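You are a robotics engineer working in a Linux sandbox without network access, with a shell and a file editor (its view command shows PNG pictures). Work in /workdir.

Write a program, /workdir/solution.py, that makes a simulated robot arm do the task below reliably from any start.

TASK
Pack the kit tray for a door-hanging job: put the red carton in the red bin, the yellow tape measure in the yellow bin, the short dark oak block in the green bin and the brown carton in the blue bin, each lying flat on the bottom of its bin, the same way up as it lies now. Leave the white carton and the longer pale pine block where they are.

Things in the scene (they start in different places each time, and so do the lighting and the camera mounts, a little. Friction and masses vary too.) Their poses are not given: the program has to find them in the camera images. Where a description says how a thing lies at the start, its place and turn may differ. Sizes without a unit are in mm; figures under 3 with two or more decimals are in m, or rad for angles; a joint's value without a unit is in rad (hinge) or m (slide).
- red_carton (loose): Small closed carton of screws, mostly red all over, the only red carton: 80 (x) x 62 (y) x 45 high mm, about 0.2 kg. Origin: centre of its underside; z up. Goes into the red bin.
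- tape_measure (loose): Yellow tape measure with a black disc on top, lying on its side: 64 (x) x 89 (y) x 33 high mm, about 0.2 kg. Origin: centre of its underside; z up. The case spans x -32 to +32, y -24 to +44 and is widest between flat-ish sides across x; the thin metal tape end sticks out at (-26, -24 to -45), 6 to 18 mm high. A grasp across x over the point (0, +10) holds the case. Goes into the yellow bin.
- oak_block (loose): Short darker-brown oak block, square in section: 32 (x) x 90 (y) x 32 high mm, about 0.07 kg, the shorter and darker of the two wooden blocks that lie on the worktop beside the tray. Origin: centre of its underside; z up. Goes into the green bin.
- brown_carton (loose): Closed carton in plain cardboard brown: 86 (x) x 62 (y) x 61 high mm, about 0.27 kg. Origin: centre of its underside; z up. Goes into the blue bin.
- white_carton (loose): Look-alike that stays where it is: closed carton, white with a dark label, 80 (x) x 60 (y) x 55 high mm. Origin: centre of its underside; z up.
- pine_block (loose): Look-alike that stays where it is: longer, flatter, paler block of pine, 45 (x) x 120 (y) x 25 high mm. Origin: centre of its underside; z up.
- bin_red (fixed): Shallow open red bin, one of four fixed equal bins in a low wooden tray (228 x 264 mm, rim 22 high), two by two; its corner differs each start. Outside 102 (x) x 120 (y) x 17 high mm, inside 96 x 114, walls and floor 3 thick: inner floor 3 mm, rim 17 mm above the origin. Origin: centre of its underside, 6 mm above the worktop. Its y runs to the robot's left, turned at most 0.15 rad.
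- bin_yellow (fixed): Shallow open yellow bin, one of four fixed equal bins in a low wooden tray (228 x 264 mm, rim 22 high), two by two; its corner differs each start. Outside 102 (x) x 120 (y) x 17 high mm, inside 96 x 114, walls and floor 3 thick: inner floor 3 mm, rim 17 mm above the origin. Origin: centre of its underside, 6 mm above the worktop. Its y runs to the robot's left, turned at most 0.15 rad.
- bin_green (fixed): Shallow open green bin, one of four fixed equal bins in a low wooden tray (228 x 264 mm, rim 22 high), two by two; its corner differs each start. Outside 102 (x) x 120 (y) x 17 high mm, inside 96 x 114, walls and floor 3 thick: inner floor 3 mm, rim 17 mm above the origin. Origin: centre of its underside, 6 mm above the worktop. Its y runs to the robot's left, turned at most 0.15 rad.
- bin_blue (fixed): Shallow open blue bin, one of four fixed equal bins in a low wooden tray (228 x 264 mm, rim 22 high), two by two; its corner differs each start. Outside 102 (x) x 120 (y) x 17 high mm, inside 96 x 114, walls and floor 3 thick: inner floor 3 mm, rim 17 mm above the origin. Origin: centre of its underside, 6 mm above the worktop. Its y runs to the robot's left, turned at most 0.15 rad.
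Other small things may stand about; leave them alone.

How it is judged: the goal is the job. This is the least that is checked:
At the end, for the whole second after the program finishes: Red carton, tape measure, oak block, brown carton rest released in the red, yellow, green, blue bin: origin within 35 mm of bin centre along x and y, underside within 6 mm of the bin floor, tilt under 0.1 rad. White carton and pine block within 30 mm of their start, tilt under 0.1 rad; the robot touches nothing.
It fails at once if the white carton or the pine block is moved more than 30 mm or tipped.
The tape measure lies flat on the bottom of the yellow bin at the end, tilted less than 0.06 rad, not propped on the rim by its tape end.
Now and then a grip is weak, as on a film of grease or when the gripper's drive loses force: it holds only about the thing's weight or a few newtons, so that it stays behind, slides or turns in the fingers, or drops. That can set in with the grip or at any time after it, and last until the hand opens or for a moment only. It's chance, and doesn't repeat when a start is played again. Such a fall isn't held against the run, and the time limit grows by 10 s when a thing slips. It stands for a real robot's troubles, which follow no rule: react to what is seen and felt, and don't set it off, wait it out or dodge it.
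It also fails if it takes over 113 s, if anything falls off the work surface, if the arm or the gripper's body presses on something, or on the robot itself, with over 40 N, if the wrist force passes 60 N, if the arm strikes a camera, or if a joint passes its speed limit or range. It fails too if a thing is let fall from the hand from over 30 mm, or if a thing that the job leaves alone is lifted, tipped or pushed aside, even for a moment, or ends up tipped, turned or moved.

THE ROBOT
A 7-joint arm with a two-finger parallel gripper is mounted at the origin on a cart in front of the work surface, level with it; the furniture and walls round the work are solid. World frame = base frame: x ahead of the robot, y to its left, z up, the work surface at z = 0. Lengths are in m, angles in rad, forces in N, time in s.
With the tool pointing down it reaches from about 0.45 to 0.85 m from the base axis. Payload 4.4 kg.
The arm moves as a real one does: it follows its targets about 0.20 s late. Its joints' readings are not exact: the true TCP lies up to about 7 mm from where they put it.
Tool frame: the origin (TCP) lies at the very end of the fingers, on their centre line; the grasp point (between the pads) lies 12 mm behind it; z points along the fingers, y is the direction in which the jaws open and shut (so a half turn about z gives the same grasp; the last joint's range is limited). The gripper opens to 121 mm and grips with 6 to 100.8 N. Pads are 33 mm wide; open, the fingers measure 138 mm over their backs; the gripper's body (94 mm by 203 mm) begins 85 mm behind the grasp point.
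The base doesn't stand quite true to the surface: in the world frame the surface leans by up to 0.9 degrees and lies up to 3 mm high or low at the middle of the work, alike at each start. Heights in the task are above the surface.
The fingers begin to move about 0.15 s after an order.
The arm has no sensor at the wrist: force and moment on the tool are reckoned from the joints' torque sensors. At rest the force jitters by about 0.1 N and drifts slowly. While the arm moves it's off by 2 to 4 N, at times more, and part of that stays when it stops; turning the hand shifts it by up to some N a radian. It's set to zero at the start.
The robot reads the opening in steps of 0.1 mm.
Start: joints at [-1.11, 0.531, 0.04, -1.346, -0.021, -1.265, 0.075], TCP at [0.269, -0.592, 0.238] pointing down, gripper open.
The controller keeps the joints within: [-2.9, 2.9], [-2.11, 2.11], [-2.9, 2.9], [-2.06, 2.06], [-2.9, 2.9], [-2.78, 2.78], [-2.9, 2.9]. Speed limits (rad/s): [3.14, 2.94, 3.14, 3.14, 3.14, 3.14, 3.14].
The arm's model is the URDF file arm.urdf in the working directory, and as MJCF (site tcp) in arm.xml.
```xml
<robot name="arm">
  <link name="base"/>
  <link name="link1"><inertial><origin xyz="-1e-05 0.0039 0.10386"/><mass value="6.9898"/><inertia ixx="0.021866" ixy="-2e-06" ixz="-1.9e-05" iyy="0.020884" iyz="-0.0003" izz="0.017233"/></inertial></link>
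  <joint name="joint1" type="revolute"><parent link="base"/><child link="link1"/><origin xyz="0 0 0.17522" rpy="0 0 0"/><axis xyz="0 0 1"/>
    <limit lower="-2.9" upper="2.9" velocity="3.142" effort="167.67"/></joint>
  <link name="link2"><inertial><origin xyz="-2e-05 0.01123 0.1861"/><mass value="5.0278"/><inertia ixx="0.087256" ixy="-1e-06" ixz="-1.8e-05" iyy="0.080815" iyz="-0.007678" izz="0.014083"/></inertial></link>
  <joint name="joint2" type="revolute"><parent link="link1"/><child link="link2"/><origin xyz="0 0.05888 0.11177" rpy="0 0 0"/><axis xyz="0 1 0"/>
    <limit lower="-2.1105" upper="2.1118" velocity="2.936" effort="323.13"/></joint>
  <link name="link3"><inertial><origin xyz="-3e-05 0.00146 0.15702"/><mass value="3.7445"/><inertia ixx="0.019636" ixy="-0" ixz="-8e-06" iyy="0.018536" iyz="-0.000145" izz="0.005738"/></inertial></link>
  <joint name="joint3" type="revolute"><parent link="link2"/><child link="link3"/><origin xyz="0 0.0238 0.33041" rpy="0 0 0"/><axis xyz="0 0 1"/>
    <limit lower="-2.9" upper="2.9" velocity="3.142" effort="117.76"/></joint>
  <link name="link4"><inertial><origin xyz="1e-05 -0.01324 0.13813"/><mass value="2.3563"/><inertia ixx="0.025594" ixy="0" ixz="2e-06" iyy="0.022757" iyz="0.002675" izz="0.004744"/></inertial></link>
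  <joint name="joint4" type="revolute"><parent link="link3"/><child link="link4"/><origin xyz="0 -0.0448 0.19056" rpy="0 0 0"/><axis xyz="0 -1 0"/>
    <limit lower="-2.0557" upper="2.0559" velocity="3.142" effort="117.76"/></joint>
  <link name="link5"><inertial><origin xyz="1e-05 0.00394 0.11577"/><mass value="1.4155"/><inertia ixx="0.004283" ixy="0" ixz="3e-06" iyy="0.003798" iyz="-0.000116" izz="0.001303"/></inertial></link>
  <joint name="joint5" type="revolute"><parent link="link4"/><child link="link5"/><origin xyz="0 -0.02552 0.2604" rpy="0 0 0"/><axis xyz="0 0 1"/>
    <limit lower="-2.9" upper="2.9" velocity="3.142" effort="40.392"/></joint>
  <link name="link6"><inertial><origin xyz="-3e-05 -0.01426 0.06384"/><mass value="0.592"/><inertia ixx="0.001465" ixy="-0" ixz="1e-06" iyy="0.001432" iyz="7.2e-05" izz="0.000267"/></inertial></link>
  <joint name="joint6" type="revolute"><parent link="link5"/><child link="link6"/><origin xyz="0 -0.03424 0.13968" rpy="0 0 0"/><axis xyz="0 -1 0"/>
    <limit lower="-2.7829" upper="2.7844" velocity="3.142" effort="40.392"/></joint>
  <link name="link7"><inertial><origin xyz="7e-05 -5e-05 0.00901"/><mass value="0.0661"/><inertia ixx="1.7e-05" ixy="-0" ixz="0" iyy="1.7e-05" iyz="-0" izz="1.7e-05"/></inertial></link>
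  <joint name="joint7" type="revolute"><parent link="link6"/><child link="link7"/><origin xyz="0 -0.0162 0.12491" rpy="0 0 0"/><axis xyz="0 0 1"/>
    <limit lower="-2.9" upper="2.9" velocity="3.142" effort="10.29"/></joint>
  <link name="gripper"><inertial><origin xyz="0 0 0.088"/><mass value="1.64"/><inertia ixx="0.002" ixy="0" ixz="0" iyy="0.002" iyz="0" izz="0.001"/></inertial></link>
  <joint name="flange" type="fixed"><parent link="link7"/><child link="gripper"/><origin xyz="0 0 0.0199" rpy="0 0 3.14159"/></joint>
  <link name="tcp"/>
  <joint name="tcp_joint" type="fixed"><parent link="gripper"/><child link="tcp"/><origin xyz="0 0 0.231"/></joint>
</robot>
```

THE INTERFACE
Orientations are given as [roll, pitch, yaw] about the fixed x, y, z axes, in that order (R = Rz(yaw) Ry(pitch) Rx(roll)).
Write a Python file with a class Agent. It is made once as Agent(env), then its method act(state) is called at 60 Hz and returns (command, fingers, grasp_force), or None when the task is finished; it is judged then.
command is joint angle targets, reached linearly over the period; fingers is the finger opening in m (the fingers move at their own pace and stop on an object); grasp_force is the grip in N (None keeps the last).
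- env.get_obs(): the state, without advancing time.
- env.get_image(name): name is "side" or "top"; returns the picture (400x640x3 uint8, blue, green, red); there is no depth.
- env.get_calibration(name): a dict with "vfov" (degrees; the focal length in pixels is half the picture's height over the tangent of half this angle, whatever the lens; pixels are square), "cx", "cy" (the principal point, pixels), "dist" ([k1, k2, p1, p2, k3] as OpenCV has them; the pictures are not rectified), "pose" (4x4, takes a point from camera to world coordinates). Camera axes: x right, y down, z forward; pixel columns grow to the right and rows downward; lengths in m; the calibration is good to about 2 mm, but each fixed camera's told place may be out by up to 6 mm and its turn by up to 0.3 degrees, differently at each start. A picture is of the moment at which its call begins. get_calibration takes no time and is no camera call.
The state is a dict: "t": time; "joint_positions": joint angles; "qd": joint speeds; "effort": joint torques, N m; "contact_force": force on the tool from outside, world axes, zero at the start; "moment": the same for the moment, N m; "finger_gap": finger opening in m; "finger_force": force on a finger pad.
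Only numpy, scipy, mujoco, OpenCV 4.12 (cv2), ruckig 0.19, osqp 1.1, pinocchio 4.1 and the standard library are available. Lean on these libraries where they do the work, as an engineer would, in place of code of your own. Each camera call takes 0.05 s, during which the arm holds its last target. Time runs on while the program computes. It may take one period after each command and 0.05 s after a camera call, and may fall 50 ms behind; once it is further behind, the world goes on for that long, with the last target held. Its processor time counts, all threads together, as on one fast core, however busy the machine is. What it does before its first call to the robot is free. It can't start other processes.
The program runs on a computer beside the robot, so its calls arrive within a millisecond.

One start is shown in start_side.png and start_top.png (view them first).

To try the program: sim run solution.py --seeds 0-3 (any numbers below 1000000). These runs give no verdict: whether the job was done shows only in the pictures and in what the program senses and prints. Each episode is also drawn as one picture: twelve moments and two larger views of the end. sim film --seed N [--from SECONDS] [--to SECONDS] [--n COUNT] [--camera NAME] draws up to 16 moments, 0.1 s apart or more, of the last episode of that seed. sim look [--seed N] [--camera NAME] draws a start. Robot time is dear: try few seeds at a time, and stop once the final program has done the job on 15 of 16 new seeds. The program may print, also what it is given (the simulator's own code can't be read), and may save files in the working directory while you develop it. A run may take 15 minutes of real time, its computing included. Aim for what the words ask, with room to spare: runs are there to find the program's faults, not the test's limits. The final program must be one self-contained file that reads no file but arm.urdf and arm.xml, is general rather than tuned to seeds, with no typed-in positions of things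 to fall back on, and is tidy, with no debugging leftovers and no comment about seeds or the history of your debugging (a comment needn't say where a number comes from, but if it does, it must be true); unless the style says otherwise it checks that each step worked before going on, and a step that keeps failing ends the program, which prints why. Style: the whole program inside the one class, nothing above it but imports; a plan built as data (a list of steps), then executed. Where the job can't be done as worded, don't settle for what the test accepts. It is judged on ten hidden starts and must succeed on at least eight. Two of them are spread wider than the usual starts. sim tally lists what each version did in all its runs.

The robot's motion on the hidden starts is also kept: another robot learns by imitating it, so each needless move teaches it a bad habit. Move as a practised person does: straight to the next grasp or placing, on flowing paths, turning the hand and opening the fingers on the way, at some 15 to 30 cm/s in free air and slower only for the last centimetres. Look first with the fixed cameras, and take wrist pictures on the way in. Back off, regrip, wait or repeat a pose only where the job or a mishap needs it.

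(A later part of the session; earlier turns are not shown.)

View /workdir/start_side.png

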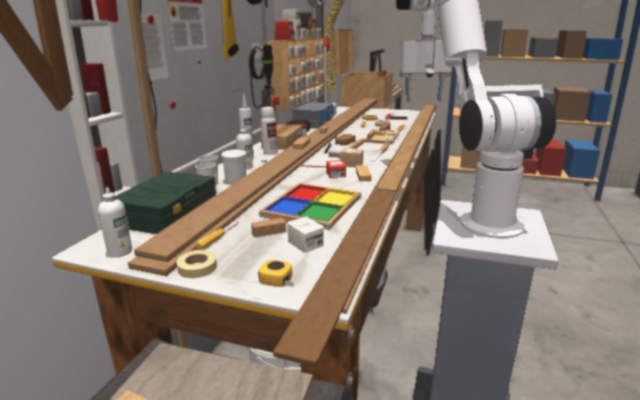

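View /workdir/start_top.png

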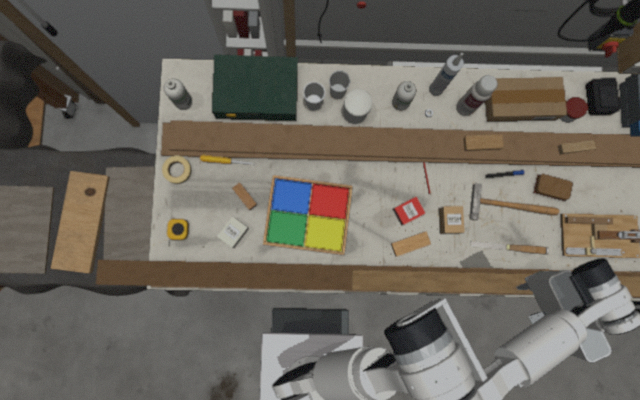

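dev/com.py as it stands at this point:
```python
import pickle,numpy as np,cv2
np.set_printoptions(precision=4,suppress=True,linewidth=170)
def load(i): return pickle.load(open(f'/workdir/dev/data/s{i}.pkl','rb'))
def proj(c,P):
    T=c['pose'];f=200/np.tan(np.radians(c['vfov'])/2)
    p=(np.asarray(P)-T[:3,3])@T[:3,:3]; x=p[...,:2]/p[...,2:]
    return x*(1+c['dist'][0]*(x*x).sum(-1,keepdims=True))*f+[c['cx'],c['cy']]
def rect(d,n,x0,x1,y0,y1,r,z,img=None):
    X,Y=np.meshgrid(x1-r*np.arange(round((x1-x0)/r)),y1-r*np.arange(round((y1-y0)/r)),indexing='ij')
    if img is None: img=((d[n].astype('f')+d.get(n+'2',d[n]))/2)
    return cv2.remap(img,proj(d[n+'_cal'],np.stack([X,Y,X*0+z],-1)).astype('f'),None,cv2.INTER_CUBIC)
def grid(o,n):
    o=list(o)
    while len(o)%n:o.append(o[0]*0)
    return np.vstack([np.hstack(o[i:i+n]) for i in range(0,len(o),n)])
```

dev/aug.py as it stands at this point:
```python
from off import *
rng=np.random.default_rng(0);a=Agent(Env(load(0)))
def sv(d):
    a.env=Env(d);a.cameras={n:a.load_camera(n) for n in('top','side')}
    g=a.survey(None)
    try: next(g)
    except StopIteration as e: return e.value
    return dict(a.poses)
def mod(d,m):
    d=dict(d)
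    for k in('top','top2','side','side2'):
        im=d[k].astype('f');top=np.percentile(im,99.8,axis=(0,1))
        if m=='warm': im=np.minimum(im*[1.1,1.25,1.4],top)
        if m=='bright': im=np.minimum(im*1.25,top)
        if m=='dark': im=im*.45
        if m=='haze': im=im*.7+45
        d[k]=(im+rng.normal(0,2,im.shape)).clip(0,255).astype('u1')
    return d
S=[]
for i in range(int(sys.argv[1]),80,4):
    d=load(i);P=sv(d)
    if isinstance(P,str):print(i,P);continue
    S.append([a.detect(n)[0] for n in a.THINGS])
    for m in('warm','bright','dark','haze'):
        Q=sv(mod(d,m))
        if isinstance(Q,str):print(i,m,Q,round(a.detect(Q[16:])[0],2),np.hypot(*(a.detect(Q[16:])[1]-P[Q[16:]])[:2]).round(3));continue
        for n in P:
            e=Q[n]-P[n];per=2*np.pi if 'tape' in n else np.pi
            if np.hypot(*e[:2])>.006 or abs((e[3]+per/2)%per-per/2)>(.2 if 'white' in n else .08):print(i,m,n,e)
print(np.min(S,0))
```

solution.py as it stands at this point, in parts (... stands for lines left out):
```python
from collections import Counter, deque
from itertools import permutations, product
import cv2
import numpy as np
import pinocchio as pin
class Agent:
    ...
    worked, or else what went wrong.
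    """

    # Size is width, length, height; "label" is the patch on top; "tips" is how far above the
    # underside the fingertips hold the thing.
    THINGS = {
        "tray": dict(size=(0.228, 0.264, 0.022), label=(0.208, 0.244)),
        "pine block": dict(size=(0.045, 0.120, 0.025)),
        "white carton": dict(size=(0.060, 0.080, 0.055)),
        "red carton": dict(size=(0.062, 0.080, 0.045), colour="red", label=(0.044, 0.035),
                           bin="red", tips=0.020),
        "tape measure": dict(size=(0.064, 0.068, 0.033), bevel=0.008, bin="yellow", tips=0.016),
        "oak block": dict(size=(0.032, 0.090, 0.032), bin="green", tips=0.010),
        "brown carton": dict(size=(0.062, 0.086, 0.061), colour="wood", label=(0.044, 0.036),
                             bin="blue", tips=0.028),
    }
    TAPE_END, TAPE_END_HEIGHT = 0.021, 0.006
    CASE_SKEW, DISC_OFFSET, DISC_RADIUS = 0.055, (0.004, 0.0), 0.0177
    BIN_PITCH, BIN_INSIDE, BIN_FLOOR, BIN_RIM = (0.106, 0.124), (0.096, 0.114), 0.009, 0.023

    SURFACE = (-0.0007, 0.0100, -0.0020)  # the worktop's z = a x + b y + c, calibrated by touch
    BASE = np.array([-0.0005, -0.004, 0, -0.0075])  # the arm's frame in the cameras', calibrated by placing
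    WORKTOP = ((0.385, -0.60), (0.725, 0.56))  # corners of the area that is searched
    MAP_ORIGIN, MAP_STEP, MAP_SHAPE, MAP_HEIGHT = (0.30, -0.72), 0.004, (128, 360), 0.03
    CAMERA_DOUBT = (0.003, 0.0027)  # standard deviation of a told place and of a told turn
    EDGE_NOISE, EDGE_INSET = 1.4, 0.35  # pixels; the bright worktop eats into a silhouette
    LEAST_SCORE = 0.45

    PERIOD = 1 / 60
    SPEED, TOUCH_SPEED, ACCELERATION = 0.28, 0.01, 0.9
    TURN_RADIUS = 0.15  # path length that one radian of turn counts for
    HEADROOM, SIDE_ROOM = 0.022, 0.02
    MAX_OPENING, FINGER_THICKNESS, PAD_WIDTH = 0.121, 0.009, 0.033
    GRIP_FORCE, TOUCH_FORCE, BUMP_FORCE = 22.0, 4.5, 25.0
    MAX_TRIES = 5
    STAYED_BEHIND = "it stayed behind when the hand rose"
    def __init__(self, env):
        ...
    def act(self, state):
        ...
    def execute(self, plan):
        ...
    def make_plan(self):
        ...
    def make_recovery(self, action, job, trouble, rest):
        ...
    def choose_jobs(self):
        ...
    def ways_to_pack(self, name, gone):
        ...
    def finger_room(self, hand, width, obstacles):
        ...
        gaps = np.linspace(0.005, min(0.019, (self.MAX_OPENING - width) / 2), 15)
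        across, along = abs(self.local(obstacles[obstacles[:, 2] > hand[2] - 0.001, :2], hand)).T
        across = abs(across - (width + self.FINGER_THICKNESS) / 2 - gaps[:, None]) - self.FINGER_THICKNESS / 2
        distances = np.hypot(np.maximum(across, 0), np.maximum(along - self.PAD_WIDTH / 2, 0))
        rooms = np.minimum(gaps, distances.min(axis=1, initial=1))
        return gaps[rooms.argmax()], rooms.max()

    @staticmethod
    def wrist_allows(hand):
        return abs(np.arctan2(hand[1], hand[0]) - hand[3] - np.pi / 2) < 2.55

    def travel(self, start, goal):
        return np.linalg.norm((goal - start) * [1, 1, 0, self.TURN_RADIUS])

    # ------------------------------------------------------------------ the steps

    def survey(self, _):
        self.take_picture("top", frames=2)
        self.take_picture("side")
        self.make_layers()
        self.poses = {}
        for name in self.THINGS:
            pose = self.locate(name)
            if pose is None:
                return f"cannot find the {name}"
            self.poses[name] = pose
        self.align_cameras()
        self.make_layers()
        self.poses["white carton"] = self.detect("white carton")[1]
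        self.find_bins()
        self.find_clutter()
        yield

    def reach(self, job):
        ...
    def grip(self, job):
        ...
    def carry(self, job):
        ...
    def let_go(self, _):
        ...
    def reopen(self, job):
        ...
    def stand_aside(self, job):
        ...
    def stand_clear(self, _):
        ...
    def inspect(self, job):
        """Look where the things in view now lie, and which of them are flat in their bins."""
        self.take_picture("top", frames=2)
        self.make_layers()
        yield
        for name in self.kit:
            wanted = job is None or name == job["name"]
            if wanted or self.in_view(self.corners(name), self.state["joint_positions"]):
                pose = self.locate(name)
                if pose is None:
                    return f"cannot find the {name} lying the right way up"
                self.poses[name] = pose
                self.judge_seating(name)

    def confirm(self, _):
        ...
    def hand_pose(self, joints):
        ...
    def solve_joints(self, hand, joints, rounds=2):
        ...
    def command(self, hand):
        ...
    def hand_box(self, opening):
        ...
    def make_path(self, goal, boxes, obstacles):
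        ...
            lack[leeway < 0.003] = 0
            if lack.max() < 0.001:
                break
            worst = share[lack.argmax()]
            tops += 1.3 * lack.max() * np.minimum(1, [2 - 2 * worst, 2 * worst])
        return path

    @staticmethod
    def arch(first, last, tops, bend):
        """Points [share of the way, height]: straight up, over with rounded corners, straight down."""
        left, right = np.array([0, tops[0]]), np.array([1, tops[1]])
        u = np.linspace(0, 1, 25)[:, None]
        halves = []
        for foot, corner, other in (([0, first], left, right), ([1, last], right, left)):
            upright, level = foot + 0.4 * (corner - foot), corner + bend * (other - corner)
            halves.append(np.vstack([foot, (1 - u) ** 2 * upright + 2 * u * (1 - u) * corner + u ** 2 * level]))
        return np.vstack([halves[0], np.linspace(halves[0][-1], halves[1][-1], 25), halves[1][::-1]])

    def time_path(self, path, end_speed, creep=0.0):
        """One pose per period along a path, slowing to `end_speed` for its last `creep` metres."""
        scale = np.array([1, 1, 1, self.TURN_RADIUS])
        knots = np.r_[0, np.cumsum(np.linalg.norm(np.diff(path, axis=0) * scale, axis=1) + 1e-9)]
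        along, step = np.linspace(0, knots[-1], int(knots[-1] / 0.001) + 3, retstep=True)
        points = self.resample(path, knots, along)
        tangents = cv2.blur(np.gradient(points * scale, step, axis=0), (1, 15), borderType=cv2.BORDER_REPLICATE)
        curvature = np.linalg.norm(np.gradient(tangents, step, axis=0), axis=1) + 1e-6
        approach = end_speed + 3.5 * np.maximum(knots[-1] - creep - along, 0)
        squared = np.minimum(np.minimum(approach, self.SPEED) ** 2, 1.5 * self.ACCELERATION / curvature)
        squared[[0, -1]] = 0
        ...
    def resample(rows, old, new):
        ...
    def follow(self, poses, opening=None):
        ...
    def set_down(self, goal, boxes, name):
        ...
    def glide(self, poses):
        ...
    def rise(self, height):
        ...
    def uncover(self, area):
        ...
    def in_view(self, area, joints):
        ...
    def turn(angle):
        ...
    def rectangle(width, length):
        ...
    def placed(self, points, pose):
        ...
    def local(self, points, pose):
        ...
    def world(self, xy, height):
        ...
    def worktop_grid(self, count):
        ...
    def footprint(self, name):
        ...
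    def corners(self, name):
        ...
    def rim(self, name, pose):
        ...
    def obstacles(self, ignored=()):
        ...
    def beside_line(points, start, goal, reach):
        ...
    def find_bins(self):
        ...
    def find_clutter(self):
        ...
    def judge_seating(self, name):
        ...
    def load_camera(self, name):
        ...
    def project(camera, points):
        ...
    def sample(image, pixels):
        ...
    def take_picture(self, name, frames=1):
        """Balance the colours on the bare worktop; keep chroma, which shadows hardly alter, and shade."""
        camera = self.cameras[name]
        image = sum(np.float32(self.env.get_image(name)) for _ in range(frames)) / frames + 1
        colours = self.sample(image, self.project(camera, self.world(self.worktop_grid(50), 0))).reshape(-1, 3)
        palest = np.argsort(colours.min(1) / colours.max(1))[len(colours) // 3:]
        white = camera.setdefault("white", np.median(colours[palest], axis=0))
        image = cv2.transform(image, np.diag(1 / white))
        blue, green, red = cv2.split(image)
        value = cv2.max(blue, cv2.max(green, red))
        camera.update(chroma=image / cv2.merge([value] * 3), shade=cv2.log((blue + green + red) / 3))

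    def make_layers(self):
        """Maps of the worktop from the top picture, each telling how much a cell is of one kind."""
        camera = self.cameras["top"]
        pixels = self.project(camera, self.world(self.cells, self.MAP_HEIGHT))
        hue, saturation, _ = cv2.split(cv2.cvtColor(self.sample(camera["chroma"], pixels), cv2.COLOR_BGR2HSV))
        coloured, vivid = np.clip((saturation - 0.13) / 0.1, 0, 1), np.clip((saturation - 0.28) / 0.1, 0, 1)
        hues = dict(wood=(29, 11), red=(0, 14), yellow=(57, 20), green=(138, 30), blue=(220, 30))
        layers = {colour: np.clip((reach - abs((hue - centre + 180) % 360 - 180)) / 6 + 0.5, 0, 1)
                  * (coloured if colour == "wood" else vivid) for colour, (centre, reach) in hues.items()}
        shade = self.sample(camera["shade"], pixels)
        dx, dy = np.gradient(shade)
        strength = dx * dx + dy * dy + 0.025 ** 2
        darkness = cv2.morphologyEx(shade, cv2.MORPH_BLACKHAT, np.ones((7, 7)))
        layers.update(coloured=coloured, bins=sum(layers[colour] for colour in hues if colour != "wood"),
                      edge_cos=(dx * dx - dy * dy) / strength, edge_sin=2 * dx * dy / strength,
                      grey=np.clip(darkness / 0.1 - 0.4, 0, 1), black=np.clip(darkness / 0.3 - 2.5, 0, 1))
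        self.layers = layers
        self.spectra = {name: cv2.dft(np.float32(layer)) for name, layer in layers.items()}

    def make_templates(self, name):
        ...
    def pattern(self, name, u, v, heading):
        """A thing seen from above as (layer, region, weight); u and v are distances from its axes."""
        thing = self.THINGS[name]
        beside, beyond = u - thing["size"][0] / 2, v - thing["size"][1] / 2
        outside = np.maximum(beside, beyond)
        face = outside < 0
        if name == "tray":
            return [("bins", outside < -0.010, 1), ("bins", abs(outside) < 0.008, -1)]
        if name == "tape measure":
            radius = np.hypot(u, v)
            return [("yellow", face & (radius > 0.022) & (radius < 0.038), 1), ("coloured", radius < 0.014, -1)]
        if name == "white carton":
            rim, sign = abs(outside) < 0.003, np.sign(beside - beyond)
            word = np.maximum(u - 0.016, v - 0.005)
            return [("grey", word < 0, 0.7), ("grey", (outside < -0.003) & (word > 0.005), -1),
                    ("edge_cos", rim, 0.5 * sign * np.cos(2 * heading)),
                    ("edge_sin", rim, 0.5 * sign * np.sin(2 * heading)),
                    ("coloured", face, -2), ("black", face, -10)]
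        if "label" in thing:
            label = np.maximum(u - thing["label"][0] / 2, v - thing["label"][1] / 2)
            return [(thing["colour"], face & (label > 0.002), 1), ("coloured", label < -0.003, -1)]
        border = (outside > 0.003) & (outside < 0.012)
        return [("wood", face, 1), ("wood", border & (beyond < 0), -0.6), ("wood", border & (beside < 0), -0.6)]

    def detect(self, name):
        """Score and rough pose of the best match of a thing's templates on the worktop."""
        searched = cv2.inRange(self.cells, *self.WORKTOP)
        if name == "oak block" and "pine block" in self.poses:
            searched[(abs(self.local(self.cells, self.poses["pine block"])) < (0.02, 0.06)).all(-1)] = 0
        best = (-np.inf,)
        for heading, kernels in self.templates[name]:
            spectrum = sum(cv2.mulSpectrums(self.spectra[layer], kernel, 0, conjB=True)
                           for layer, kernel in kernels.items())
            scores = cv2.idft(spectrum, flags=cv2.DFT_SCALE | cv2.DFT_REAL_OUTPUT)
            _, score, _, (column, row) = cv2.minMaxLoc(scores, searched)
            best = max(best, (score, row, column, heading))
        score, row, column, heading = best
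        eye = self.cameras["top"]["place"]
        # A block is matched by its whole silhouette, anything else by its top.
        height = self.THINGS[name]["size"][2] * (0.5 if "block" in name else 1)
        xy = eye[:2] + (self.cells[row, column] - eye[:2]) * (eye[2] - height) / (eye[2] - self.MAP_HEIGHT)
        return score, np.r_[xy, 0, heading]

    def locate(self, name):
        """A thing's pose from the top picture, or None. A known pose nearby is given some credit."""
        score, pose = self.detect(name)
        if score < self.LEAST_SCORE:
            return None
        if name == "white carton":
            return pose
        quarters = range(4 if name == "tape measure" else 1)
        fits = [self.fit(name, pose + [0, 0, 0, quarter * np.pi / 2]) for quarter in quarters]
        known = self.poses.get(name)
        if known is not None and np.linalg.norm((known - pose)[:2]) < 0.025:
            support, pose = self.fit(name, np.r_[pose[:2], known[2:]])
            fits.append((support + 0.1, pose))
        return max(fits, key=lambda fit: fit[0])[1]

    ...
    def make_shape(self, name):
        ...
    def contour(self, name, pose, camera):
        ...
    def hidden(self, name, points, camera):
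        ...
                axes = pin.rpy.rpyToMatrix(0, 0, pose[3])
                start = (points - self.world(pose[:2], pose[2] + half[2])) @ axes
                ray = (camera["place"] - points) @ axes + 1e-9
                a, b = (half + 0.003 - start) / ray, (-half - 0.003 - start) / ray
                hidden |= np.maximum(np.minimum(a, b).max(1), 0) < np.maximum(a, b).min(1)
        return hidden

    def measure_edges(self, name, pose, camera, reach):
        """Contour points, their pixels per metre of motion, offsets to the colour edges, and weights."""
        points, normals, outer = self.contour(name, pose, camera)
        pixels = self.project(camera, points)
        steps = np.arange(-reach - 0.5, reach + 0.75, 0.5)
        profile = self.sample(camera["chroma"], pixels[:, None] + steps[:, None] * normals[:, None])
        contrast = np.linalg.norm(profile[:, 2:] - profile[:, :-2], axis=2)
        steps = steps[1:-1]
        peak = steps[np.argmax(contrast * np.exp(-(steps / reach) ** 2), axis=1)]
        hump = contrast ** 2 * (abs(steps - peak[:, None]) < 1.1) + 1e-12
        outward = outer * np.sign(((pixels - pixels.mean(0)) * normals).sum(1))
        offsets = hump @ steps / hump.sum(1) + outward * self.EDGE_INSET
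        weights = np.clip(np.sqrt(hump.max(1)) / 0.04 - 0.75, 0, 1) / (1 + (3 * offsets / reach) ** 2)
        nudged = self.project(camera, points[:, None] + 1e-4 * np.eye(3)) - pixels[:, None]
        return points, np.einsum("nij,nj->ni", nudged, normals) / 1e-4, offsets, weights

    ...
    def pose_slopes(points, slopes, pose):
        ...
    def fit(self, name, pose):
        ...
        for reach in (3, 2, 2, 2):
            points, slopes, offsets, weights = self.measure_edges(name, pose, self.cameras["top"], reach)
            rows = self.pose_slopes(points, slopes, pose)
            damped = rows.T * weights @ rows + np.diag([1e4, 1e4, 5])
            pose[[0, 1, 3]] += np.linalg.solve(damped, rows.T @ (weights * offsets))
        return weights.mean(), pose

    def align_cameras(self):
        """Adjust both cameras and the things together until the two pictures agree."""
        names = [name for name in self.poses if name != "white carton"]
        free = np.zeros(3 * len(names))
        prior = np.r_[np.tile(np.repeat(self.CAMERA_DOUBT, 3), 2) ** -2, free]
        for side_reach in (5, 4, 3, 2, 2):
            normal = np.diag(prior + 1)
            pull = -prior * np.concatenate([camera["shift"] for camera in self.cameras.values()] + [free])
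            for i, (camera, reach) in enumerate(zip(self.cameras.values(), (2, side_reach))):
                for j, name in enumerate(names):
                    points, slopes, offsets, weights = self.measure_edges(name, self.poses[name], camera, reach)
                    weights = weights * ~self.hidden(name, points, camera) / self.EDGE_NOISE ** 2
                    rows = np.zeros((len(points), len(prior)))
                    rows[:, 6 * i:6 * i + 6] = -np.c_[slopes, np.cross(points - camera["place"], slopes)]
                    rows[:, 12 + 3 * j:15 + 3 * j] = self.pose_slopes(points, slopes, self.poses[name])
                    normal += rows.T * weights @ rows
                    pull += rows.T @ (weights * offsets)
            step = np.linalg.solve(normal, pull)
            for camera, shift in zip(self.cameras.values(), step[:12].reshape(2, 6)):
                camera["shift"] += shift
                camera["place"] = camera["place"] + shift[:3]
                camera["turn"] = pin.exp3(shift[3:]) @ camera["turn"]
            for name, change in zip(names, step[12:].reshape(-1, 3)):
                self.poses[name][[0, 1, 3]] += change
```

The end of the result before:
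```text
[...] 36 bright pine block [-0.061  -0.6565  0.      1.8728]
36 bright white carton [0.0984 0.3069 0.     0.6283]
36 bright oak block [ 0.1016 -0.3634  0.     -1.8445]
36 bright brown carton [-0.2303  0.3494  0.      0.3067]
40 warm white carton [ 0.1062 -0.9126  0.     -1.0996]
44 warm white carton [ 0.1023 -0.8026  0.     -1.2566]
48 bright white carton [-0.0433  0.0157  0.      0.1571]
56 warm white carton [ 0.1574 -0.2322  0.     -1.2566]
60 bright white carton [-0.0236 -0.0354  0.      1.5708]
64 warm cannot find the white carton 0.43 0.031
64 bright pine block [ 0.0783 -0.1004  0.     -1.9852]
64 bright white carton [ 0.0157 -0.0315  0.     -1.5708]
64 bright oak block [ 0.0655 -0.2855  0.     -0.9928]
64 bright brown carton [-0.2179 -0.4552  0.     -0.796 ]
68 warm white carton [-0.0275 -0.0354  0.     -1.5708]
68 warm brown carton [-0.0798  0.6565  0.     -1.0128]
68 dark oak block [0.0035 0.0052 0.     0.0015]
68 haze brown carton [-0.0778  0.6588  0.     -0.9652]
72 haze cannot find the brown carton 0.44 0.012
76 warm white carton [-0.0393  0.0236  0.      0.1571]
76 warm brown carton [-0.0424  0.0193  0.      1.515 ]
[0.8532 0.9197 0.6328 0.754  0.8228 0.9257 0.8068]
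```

```bash
cd /workdir; export OMP_NUM_THREADS=1 OPENBLAS_NUM_THREADS=1; python - <<'E'
s=open('solution.py').read()
def R(a,b):
    global s
    assert s.count(a)==1,a
    s=s.replace(a,b)
R('''        palest = np.argsort(colours.min(1) / colours.max(1))[len(colours) // 3:]
        white = camera.setdefault("white", np.median(colours[palest], axis=0))
''','''        bare = colours[np.argsort(colours.min(1) / colours.max(1))[len(colours) // 3:]]
        unclipped = bare[np.argsort(bare.sum(1))[:len(bare) // 5]]
        white = camera.setdefault("white", unclipped.mean(0))
''')
R('''        coloured, vivid = np.clip((saturation - 0.13) / 0.1, 0, 1), np.clip((saturation - 0.28) / 0.1, 0, 1)
        hues = dict(wood=(29, 11), red=(0, 14), yellow=(57, 20), green=(138, 30), blue=(220, 30))
        layers = {colour: np.clip((reach - abs((hue - centre + 180) % 360 - 180)) / 6 + 0.5, 0, 1)
                  * (coloured if colour == "wood" else vivid) for colour, (centre, reach) in hues.items()}
''','''        layers = {colour: np.clip((reach - abs((hue - centre + 180) % 360 - 180)) / 6 + 0.5, 0, 1)
                  * np.clip((saturation - least) / 0.07 + 0.5, 0, 1)
                  for colour, (centre, reach, least) in self.COLOURS.items()}
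        layers["wood"] *= 1 - layers["yellow"]
        bins = sum(layer for colour, layer in layers.items() if colour != "wood")
''')
R('''coloured=coloured, bins=sum(layers[colour] for colour in hues if colour != "wood"),''','''bins=bins, coloured=bins + layers["wood"],''')
R("    LEAST_SCORE = 0.45\n","""    # Hue and its reach in degrees, and least saturation. Brightly lit wood looks pale yellow.
    COLOURS = dict(wood=(39, 22, 0.14), red=(0, 15, 0.22), yellow=(58, 21, 0.42),
                   green=(138, 30, 0.3), blue=(220, 30, 0.38))
    LEAST_SCORE = 0.45
""")
R('''        if name == "oak block" and "pine block" in self.poses:
            searched[(abs(self.local(self.cells, self.poses["pine block"])) < (0.02, 0.06)).all(-1)] = 0
''','''        for other in taken:
            outline = self.placed(self.rectangle(*self.footprint(other)[1] + 0.03), self.poses[other])
            cv2.fillConvexPoly(searched, np.int32((outline - self.MAP_ORIGIN)[:, ::-1] / self.MAP_STEP + 0.5), 0)
''')
R('''    def detect(self, name):
        """Score and rough pose of the best match of a thing's templates on the worktop."""''','''    def detect(self, name, taken):
        """Score and rough pose of a thing's best match on the worktop, off the things in `taken`."""''')
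R("    def locate(self, name):","    def locate(self, name, taken):")
R("score, pose = self.detect(name)","score, pose = self.detect(name, taken)")
R("            pose = self.locate(name)\n            if","            pose = self.locate(name, taken=self.poses)\n            if")
R("pose = self.locate(name)\n","pose = self.locate(name, taken=[\"pine block\"])\n")
R('self.detect("white carton")[1]','self.detect("white carton", taken=self.poses.keys() - {"white carton"})[1]')
R('        "pine block": dict(size=(0.045, 0.120, 0.025)),\n        "white carton": dict(size=(0.060, 0.080, 0.055)),\n','')
R('        "oak block": dict(','        "pine block": dict(size=(0.045, 0.120, 0.025)),\n        "oak block": dict(')
R('tips=0.028),\n','tips=0.028),\n        "white carton": dict(size=(0.060, 0.080, 0.055)),\n')
R('''        if "label" in thing:
            label =''','''        border = (outside > 0.003) & (outside < 0.012)
        if "label" in thing:
            label =''')
R('''("coloured", label < -0.003, -1)]
        border = (outside > 0.003) & (outside < 0.012)
''','''("coloured", label < -0.003, -1),
                    ("wood", border, -0.2)]
''')
R('''        steps = np.arange(-reach - 0.5, reach + 0.75, 0.5)
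        profile = self.sample(camera["chroma"], pixels[:, None] + steps[:, None] * normals[:, None])
        contrast = np.linalg.norm(profile[:, 2:] - profile[:, :-2], axis=2)
        steps = steps[1:-1]
''','''        steps, contrast = self.scan(camera, pixels, normals, reach)
''')
R("    def measure_edges(",'''    def scan(self, camera, pixels, normals, reach):
        """Steps of half a pixel along each normal, and the change of chroma at each."""
        steps = np.arange(-reach - 0.5, reach + 0.75, 0.5)
        profile = self.sample(camera["chroma"], pixels[:, None] + steps[:, None] * normals[:, None])
        return steps[1:-1], np.linalg.norm(profile[:, 2:] - profile[:, :-2], axis=2)

    def measure_edges(''')
R("    def align_cameras(",'''    @staticmethod
    def shift_camera(camera, shift):
        camera["shift"] += shift
        camera["place"] = camera["place"] + shift[:3]
        camera["turn"] = pin.exp3(shift[3:]) @ camera["turn"]

    def aim_camera(self, camera, names):
        """Turn a camera by the whole pixels that best lay the things' contours on its edges."""
        contours = [self.contour(name, self.poses[name], camera) for name in names]
        points, normals, _ = map(np.concatenate, zip(*contours))
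        steps, contrast = self.scan(camera, self.project(camera, points), normals, 15)
        moves = np.array(list(product(range(-10, 11), repeat=2)))
        columns = np.rint(2 * (normals @ moves.T - steps[0])).astype(int)
        right, down = moves[np.take_along_axis(np.minimum(contrast, 0.15), columns, axis=1).sum(0).argmax()]
        self.shift_camera(camera, np.r_[0, 0, 0, camera["turn"] @ [down, -right, 0] / camera["focal"]])

    def align_cameras(''')
R('''                camera["shift"] += shift
                camera["place"] = camera["place"] + shift[:3]
                camera["turn"] = pin.exp3(shift[3:]) @ camera["turn"]
            for name, change''','''                self.shift_camera(camera, shift)
            for name, change''')
R("        for side_reach in (5, 4, 3, 2, 2):","        self.aim_camera(self.cameras[\"side\"], names)\n        for side_reach in (4, 3, 2, 2):")
open('solution.py','w').write(s)
E
cd dev; sed -i 's/a.detect(n)/a.detect(n,[])/' aug.py off.py
python - <<'E'
s=open('aug.py').read()
s=s.replace("print(i,m,Q,round(a.detect(Q[16:])[0],2),np.hypot(*(a.detect(Q[16:])[1]-P[Q[16:]])[:2]).round(3))","print(i,m,Q)")
s=s.replace("        for n in P:\n","        bad=[]\n        for n in P:\n").replace("print(i,m,n,e)","bad.append((n[:3],int(1e3*np.hypot(*e[:2]))))\n        if bad:print(i,m,bad)")
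s=s.replace("    S.append(","    im=a.cameras['top'];cv2.imwrite('dev/data/t%d.png'%i,cv2.polylines(d['top'].copy(),[np.int32(a.project(im,a.world(a.corners(n),a.THINGS[n]['size'][2]))+.5) for n in('white carton','brown carton','oak block')],True,(255,0,255))[150:270,150:490])\n    S.append(")
open('aug.py','w').write(s)
E
for k in 0 1 2 3; do python aug.py $k & done | sort -n; python -c "
from com import *
cv2.imwrite('a.png',grid([cv2.imread('data/t%d.png'%i) for i in range(80)],6))"
```

View /workdir/dev/a.png

```text
[0.9077 0.9647 0.5722 0.9151 0.9083 0.9251 0.8954]
[0.9327 0.9678 0.771  0.9221 0.9163 0.9162 0.9483]
[0.9335 0.9673 0.7669 0.932  0.8839 0.902  0.8758]
[0.936  0.9476 0.7321 0.9119 0.8993 0.9309 0.7515]
4 bright [('whi', 47)]
4 warm [('bro', 506), ('whi', 48)]
5 bright [('whi', 47)]
5 warm [('oak', 6), ('bro', 607), ('whi', 47)]
6 bright [('whi', 47)]
6 haze cannot find the tape measure
6 warm [('whi', 250)]
7 bright [('whi', 284)]
8 bright [('whi', 43)]
8 warm [('whi', 189)]
9 bright [('whi', 74)]
12 bright [('whi', 42)]
15 bright [('whi', 42)]
15 haze cannot find the tape measure
15 warm cannot find the brown carton
16 bright [('whi', 142)]
16 warm [('whi', 136)]
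17 bright [('whi', 43)]
17 haze cannot find the tape measure
19 haze cannot find the tape measure
20 haze [('bro', 207)]
21 bright [('whi', 48)]
22 bright [('whi', 41)]
22 warm [('whi', 42)]
24 bright [('whi', 821)]
24 haze cannot find the tape measure
24 warm [('pin', 158), ('oak', 136), ('bro', 221), ('whi', 796)]
25 haze cannot find the tape measure
26 bright [('whi', 45)]
27 bright [('whi', 44)]
28 bright [('whi', 37)]
31 bright [('whi', 49)]
31 warm [('bro', 679)]
32 bright [('whi', 147)]
32 haze [('whi', 217)]
32 warm [('whi', 145)]
33 bright [('whi', 41)]
33 warm [('bro', 408), ('whi', 41)]
34 bright [('whi', 171)]
34 warm [('whi', 166)]
35 bright [('whi', 996)]
35 haze cannot find the tape measure
36 bright [('whi', 44)]
37 bright [('whi', 47)]
37 warm [('whi', 47)]
38 bright [('whi', 986)]
38 warm [('whi', 982)]
39 bright [('whi', 833)]
39 warm [('bro', 59), ('whi', 43)]
41 haze cannot find the tape measure
42 bright [('whi', 36)]
42 warm [('whi', 47)]
43 bright [('whi', 49)]
46 cannot find the tape measure
47 bright [('whi', 43)]
48 bright [('whi', 47)]
49 bright [('whi', 43)]
51 bright [('whi', 41)]
51 warm cannot find the brown carton
54 bright [('whi', 42)]
54 warm [('whi', 44)]
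55 bright [('whi', 56)]
57 bright [('whi', 42)]
57 warm [('tra', 6), ('tap', 6), ('pin', 6), ('oak', 6), ('whi', 38)]
58 haze cannot find the tape measure
59 bright [('whi', 47)]
59 warm [('whi', 49)]
60 bright [('whi', 43)]
61 bright [('whi', 43)]
61 warm [('whi', 43)]
62 bright [('whi', 213)]
62 warm cannot find the oak block
63 haze cannot find the tape measure
64 bright [('whi', 246)]
64 warm [('whi', 248)]
66 bright [('whi', 47)]
66 haze cannot find the tape measure
66 warm [('whi', 44)]
67 bright [('whi', 41)]
67 warm [('bro', 648)]
69 haze cannot find the tape measure
71 bright cannot find the tape measure
71 haze cannot find the tape measure
71 warm cannot find the tape measure
72 haze cannot find the tape measure
74 haze [('bro', 312)]
78 bright [('whi', 47)]
78 warm [('whi', 32)]
79 haze cannot find the tape measure
[ WARN:0@0.039] global loadsave.cpp:275 findDecoder imread_('data/t46.png'): can't open/read file: check file path/integrity
Traceback (most recent call last):
  File "<string>", line 3, in <module>
    cv2.imwrite('a.png',grid([cv2.imread('data/t%d.png'%i) for i in range(80)],6))
                        ~~~~^^^^^^^^^^^^^^^^^^^^^^^^^^^^^^^^^^^^^^^^^^^^^^^^^^^^^
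  File "/workdir/dev/com.py", line 15, in grid
    return np.vstack([np.hstack(o[i:i+n]) for i in range(0,len(o),n)])
                      ~~~~~~~~~^^^^^^^^^^
ValueError: all the input arrays must have same number of dimensions, but the array at index 0 has 3 dimension(s) and the array at index 4 has 1 dimension(s)
```

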